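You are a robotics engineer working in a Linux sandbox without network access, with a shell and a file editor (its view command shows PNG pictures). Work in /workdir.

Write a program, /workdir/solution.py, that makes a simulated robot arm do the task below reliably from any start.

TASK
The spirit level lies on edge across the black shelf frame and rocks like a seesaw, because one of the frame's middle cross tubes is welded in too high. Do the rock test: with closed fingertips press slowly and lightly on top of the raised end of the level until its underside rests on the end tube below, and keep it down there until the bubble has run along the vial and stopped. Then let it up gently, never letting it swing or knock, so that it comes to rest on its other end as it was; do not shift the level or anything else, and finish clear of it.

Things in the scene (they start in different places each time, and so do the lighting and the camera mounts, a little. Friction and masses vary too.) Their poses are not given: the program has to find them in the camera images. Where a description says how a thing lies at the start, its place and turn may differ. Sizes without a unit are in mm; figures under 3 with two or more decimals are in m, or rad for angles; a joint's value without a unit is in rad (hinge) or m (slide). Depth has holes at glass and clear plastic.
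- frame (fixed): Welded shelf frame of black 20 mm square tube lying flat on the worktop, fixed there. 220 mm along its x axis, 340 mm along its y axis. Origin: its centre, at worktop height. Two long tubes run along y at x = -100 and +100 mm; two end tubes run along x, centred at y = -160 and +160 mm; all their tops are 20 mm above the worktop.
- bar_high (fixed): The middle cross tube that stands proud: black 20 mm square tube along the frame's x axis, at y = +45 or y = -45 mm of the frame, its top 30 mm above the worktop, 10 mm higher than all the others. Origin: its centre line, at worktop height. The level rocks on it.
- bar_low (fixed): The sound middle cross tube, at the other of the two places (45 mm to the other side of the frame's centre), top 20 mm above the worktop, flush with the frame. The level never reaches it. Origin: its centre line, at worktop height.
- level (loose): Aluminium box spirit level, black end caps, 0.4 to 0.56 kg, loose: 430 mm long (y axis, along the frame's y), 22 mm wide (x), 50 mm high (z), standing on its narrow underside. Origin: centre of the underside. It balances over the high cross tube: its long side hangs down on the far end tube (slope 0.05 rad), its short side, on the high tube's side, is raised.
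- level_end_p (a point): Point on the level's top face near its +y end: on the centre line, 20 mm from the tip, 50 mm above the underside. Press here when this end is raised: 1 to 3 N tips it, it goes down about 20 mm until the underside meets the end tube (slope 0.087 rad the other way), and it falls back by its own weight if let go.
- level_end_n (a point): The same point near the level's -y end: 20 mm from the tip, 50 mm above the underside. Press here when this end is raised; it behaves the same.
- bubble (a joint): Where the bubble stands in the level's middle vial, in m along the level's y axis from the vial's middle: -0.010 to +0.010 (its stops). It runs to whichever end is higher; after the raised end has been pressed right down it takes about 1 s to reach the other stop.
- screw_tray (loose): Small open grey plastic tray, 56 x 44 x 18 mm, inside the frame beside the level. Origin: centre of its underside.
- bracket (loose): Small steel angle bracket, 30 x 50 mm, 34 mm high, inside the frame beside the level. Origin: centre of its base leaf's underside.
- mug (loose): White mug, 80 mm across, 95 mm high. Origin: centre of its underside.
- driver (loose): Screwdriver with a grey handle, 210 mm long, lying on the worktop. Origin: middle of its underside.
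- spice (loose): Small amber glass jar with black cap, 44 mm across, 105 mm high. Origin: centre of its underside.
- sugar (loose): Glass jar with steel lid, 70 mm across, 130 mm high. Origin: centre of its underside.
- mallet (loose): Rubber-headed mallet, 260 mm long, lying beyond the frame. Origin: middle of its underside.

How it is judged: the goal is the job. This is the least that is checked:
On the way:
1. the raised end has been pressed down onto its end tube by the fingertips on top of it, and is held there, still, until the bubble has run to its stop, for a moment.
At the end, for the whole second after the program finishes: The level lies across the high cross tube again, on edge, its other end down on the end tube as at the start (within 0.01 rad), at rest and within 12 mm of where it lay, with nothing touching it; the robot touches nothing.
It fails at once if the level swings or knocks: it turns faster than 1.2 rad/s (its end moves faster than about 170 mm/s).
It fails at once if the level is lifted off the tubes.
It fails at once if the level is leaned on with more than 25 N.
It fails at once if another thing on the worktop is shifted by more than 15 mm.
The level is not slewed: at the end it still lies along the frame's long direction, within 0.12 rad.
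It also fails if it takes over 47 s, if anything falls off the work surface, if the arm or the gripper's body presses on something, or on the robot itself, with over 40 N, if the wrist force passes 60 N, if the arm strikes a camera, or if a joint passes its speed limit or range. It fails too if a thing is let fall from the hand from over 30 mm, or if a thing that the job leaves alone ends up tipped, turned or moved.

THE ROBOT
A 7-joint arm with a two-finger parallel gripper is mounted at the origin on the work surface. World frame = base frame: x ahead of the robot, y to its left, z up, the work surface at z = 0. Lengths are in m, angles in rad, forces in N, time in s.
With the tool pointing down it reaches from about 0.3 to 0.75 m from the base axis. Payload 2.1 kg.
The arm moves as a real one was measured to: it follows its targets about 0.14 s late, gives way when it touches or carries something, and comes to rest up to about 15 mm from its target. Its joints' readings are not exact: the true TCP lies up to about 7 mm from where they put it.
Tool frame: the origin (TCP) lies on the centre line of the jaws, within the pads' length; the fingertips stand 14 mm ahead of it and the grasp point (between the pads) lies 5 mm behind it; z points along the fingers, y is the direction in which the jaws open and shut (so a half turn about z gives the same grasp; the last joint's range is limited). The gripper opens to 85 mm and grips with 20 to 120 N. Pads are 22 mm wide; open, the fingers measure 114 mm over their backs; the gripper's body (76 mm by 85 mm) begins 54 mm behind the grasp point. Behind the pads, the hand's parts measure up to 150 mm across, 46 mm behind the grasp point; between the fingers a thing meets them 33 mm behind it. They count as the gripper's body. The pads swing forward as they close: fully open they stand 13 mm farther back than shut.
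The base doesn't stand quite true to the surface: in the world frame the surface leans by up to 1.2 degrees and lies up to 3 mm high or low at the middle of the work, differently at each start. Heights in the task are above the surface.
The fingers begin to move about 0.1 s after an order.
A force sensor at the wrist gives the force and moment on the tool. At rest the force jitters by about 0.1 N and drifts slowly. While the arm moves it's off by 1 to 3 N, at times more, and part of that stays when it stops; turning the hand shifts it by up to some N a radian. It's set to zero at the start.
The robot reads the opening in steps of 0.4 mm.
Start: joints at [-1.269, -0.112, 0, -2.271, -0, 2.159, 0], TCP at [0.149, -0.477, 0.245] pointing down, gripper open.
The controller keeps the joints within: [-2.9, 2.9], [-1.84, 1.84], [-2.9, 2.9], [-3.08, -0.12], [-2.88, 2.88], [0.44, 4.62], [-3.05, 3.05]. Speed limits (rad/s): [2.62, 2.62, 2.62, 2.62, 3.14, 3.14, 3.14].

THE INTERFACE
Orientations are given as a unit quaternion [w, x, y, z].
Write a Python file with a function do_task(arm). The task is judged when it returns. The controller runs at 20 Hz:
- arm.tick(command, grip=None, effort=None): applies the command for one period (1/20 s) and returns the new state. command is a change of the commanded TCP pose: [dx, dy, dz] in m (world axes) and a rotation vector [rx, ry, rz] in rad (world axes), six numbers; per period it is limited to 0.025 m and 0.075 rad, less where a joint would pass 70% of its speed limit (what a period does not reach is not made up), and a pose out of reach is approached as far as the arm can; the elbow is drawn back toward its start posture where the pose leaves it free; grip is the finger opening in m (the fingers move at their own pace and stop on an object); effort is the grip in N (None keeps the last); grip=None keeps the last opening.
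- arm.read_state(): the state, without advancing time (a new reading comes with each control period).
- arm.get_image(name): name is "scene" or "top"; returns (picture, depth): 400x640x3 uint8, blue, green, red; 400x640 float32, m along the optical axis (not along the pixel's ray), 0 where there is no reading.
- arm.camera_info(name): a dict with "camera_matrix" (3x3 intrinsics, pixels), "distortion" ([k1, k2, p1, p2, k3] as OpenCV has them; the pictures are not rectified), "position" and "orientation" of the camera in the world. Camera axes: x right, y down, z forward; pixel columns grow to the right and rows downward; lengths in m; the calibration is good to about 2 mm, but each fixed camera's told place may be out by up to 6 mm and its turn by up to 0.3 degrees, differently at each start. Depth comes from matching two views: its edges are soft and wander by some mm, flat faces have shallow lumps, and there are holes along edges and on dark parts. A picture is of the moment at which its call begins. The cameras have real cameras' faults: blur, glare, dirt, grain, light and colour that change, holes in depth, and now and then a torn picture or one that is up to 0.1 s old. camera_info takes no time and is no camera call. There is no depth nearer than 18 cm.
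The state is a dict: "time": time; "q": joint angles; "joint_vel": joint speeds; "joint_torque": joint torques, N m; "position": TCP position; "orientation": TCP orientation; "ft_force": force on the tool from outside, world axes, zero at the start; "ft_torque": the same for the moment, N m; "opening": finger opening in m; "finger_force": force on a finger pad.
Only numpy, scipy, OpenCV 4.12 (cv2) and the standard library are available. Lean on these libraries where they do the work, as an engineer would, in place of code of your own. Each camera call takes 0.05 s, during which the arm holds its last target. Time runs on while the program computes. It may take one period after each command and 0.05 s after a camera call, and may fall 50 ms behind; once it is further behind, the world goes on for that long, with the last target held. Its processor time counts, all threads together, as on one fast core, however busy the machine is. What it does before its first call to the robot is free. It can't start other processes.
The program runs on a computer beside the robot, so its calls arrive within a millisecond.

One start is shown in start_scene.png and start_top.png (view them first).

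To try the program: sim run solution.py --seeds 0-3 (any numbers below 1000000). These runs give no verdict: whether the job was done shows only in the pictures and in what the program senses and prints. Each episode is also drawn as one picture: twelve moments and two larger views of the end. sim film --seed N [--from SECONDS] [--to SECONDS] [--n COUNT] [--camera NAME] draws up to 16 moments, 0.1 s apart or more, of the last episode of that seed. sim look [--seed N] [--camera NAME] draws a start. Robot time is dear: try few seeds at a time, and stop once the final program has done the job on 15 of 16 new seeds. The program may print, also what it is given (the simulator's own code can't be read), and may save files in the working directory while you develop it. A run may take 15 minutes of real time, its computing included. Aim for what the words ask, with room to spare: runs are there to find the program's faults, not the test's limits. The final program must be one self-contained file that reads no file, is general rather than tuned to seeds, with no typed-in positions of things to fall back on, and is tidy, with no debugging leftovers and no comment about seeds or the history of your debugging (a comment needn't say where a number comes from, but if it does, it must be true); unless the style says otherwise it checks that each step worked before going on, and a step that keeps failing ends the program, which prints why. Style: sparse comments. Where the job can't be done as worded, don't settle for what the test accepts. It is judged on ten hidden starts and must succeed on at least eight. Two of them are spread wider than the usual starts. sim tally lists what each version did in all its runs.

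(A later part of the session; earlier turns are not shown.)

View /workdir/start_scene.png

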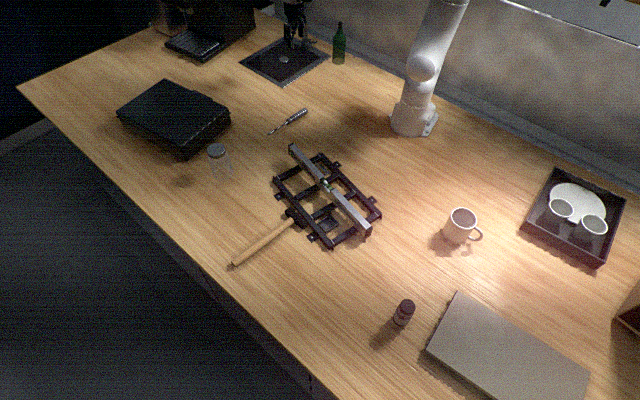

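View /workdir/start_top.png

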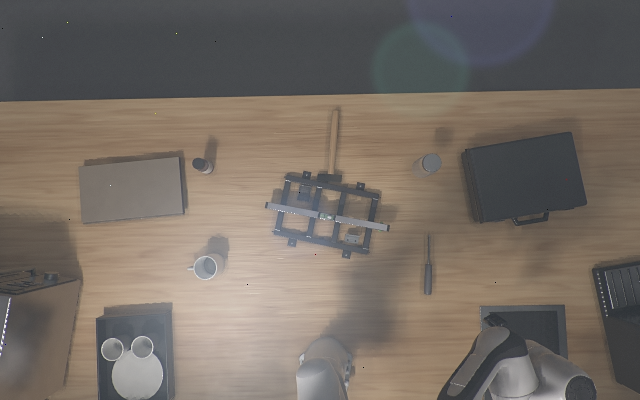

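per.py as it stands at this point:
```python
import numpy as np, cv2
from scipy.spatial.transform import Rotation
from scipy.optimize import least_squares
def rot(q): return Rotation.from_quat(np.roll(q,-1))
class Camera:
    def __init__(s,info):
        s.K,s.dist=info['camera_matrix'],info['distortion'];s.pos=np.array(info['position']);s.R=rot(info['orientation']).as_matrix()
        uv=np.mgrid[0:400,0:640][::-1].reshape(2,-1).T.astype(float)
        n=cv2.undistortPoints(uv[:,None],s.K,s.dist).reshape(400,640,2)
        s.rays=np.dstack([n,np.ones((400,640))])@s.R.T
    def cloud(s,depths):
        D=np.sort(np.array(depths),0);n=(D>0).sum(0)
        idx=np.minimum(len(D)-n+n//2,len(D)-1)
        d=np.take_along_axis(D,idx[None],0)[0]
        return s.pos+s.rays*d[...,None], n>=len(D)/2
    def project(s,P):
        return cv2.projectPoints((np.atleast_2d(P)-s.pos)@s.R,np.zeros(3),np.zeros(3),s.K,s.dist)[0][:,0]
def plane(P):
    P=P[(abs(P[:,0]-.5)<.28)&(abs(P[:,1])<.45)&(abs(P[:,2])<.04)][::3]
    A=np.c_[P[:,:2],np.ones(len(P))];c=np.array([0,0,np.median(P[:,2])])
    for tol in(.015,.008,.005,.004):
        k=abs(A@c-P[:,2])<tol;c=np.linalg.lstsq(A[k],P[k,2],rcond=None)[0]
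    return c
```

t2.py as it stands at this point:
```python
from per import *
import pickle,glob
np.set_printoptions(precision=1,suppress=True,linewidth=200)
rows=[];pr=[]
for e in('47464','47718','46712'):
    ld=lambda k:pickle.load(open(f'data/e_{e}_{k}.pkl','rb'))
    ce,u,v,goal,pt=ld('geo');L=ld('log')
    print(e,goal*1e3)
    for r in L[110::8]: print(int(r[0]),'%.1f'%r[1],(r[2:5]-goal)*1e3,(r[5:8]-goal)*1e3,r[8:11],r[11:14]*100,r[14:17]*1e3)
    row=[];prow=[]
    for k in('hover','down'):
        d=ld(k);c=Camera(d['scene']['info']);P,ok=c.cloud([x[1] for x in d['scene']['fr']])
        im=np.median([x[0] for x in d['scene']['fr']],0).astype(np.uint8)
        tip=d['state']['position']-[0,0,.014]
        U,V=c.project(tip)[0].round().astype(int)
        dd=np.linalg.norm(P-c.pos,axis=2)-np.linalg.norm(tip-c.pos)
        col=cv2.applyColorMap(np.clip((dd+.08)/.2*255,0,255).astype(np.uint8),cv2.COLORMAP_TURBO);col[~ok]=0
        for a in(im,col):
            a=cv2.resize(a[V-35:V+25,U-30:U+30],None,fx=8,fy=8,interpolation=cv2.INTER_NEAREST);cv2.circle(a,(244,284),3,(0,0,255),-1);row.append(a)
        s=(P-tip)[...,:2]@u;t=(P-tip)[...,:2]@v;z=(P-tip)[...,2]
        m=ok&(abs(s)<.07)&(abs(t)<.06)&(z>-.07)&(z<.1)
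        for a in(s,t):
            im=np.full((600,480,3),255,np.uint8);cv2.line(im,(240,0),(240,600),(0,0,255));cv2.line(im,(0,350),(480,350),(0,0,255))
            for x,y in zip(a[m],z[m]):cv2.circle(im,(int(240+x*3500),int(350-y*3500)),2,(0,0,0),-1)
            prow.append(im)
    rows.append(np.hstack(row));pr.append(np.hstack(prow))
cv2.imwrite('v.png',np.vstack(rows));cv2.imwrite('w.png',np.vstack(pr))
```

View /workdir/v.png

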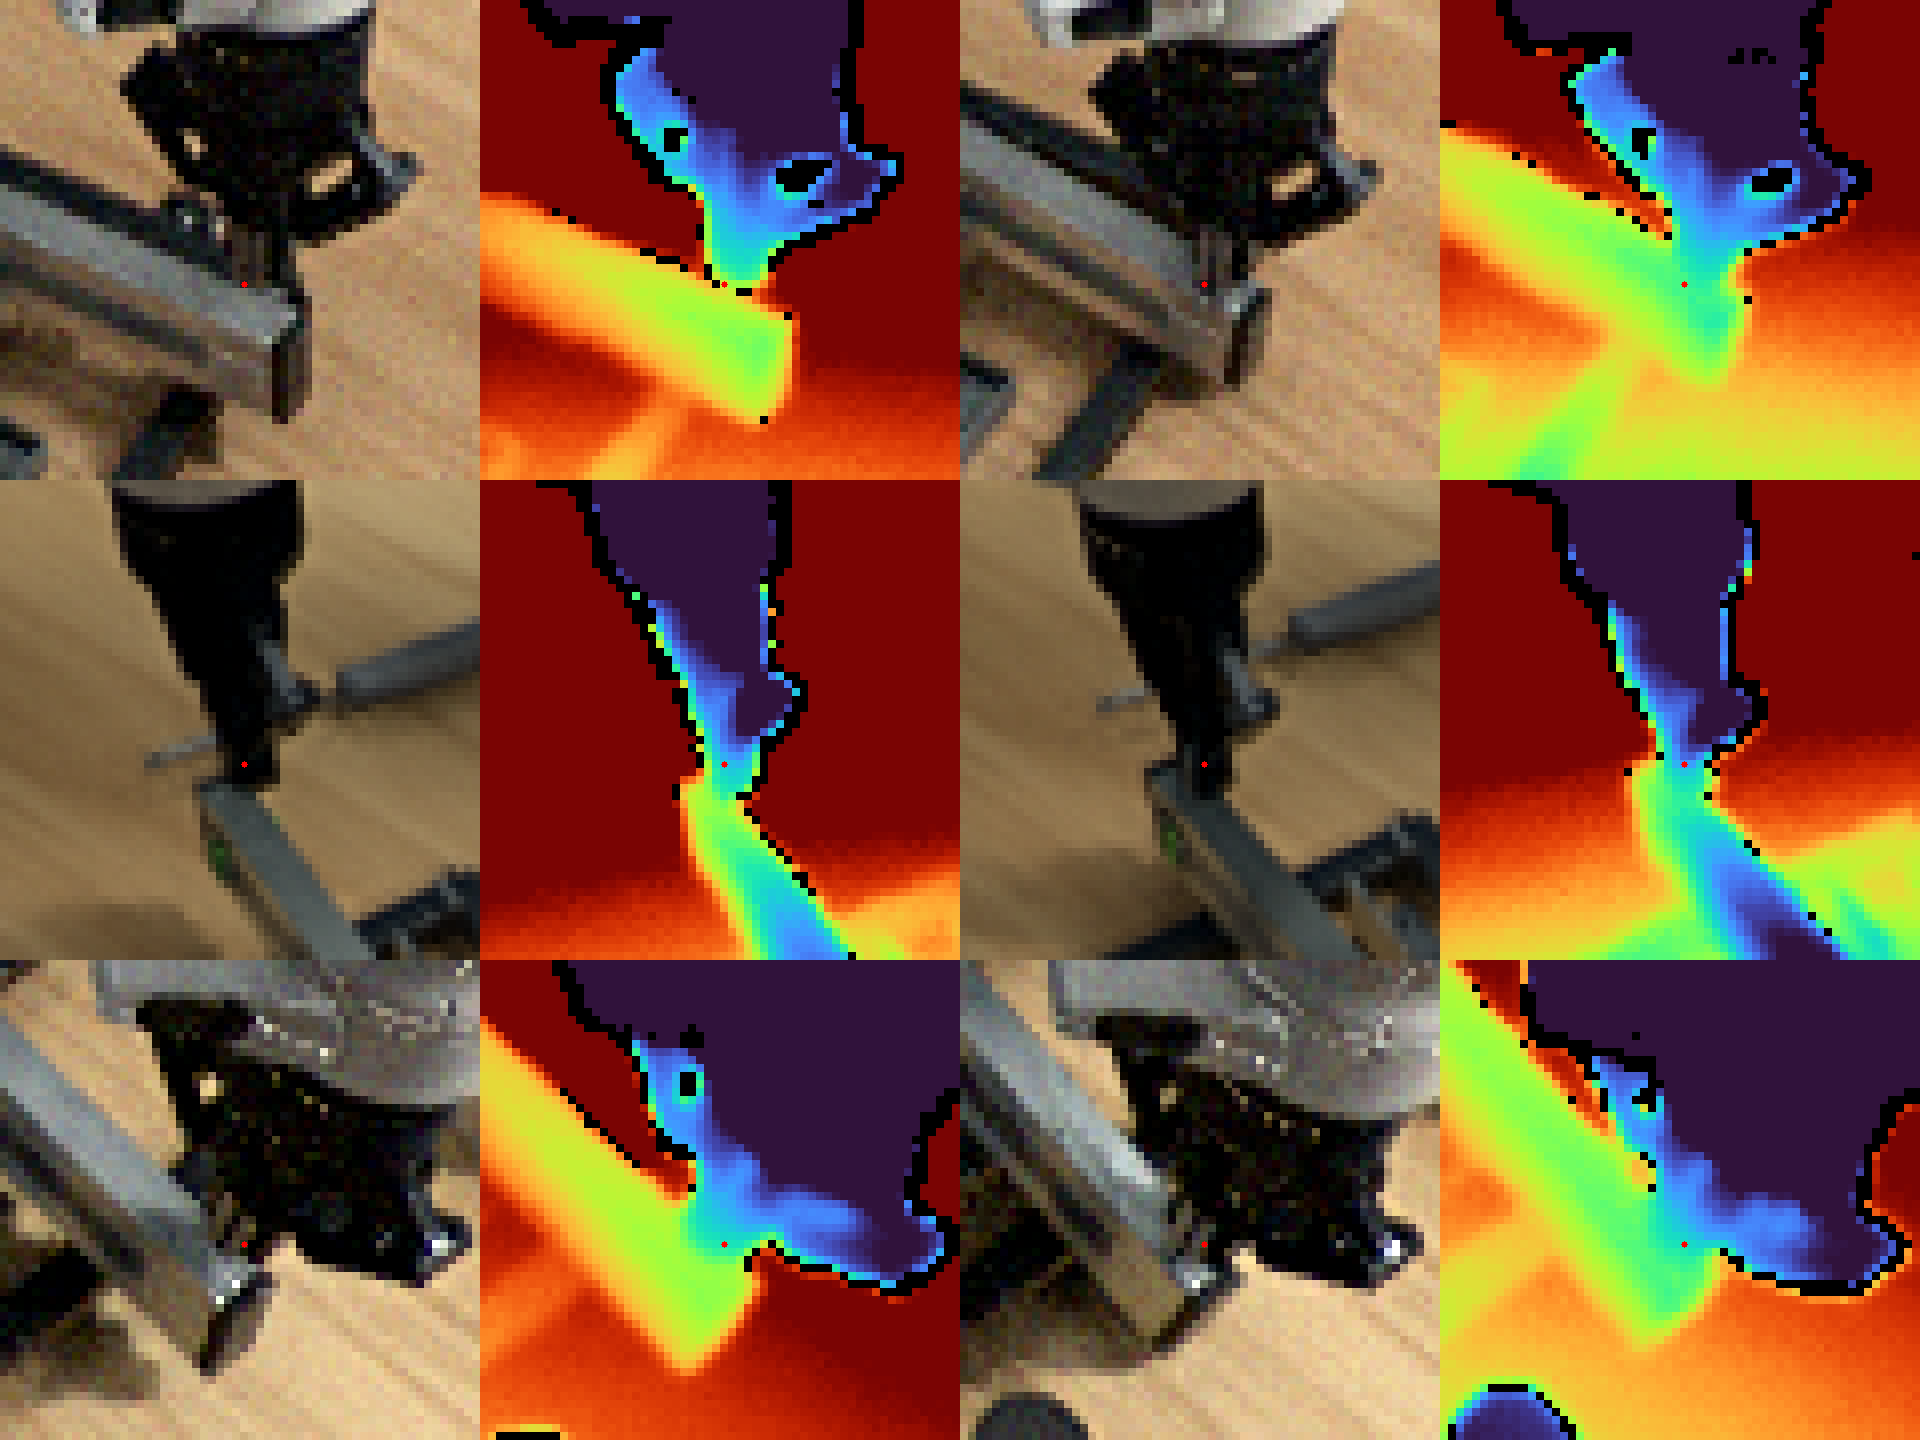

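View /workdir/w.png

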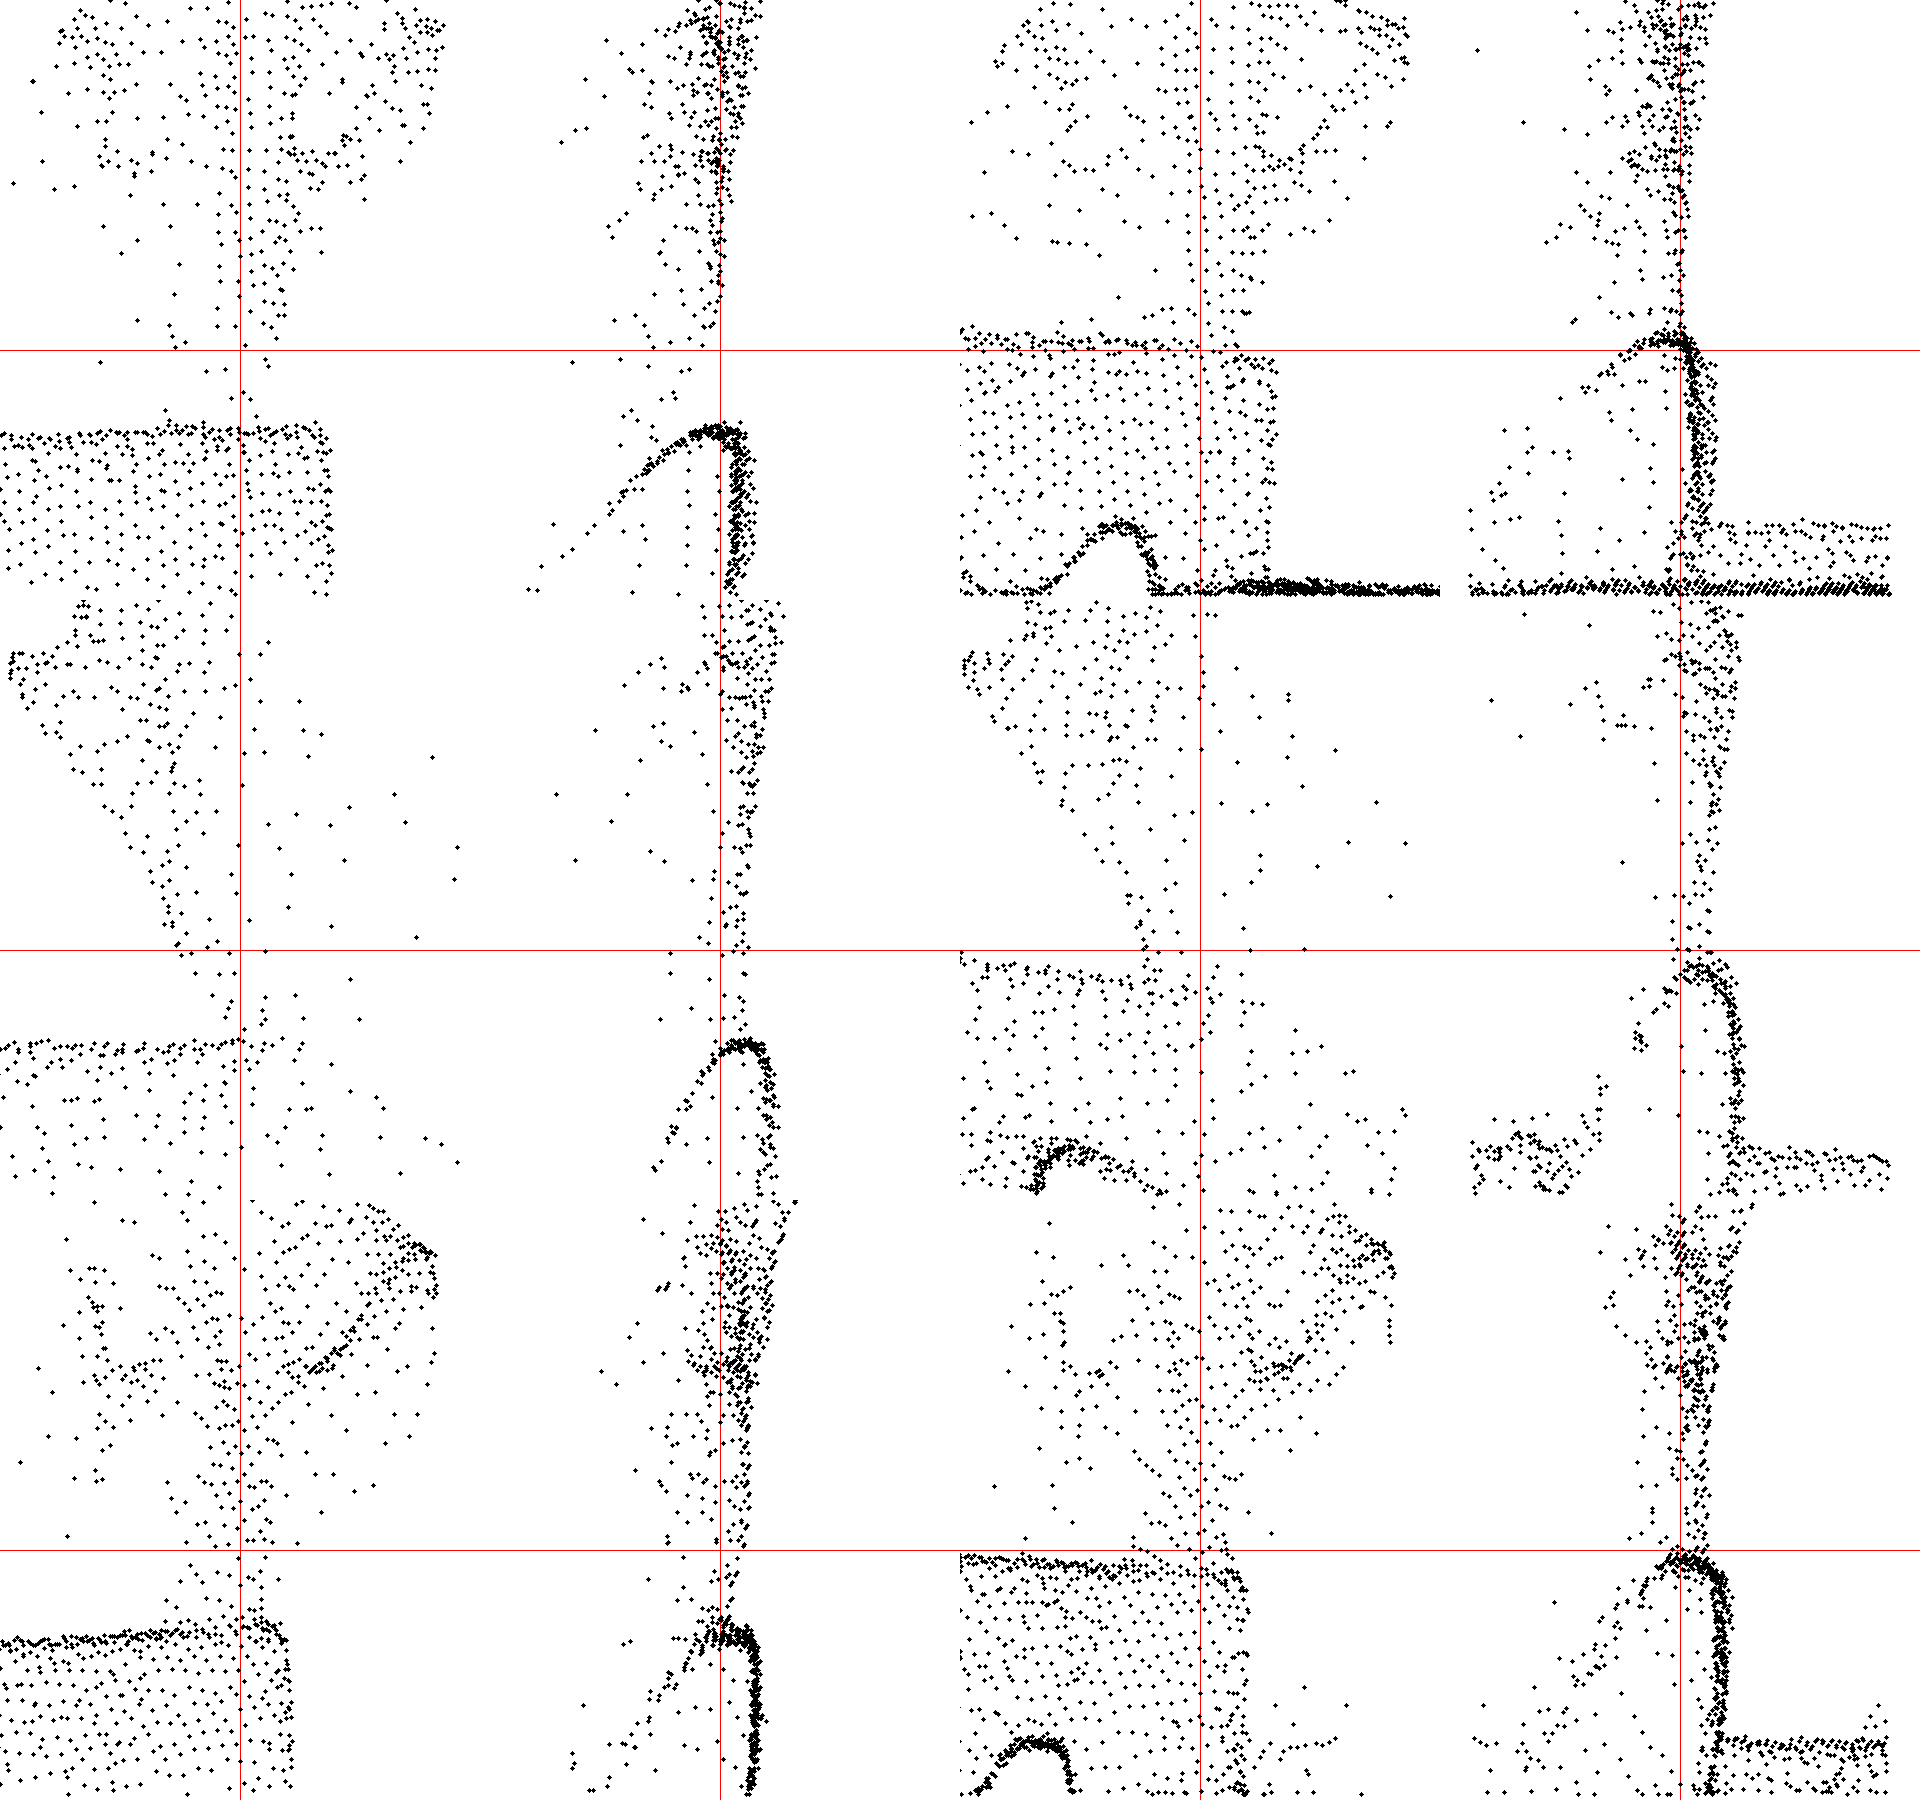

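```bash
cd /workdir; cat > t3.py <<'E'
from per import *
import pickle,glob
rows=[]
for e in('47464','47718','46712'):
    ld=lambda k:pickle.load(open(f'data/e_{e}_{k}.pkl','rb'))
    d=ld('hover');c=Camera(d['scene']['info']);P,ok=c.cloud([x[1] for x in d['scene']['fr']])
    st=d['state'];Q=(P[ok]-st['position'])@rot(st['orientation']).as_matrix()
    row=[]
    im=np.median([x[0] for x in d['scene']['fr']],0).astype(np.uint8)
    U,V=c.project(st['position']+[0,0,.16])[0].round().astype(int)
    row.append(cv2.resize(cv2.getRectSubPix(im,(80,150),(int(U),int(V))),None,fx=4,fy=4))
    im=np.full((600,300,3),255,np.uint8)
    for q in Q:
        cv2.circle(im,(int(np.hypot(*q[:2])*3000),int(580+q[2]*1600)),1,(0,0,0),-1)
    for z in range(0,350,50):cv2.putText(im,str(z),(0,int(580-z*1.6)),0,.4,(0,0,255))
    row.append(im)
    ims=[]
    for z in np.arange(.07,.31,.03):
        im=np.full((300,300,3),255,np.uint8);cv2.circle(im,(150,150),100,(0,0,255));cv2.putText(im,'%.2f'%z,(0,15),0,.5,(0,0,255))
        for q in Q[(-Q[:,2]>z)&(-Q[:,2]<z+.03)]:cv2.circle(im,(int(150+q[0]*2500),int(150+q[1]*2500)),1,(0,0,0),-1)
        ims.append(im)
    row.append(np.vstack([np.hstack(ims[:4]),np.hstack(ims[4:8])]))
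    rows.append(np.hstack(row))
cv2.imwrite('v.png',np.vstack(rows))
E
python3 t3.py
```

View /workdir/v.png

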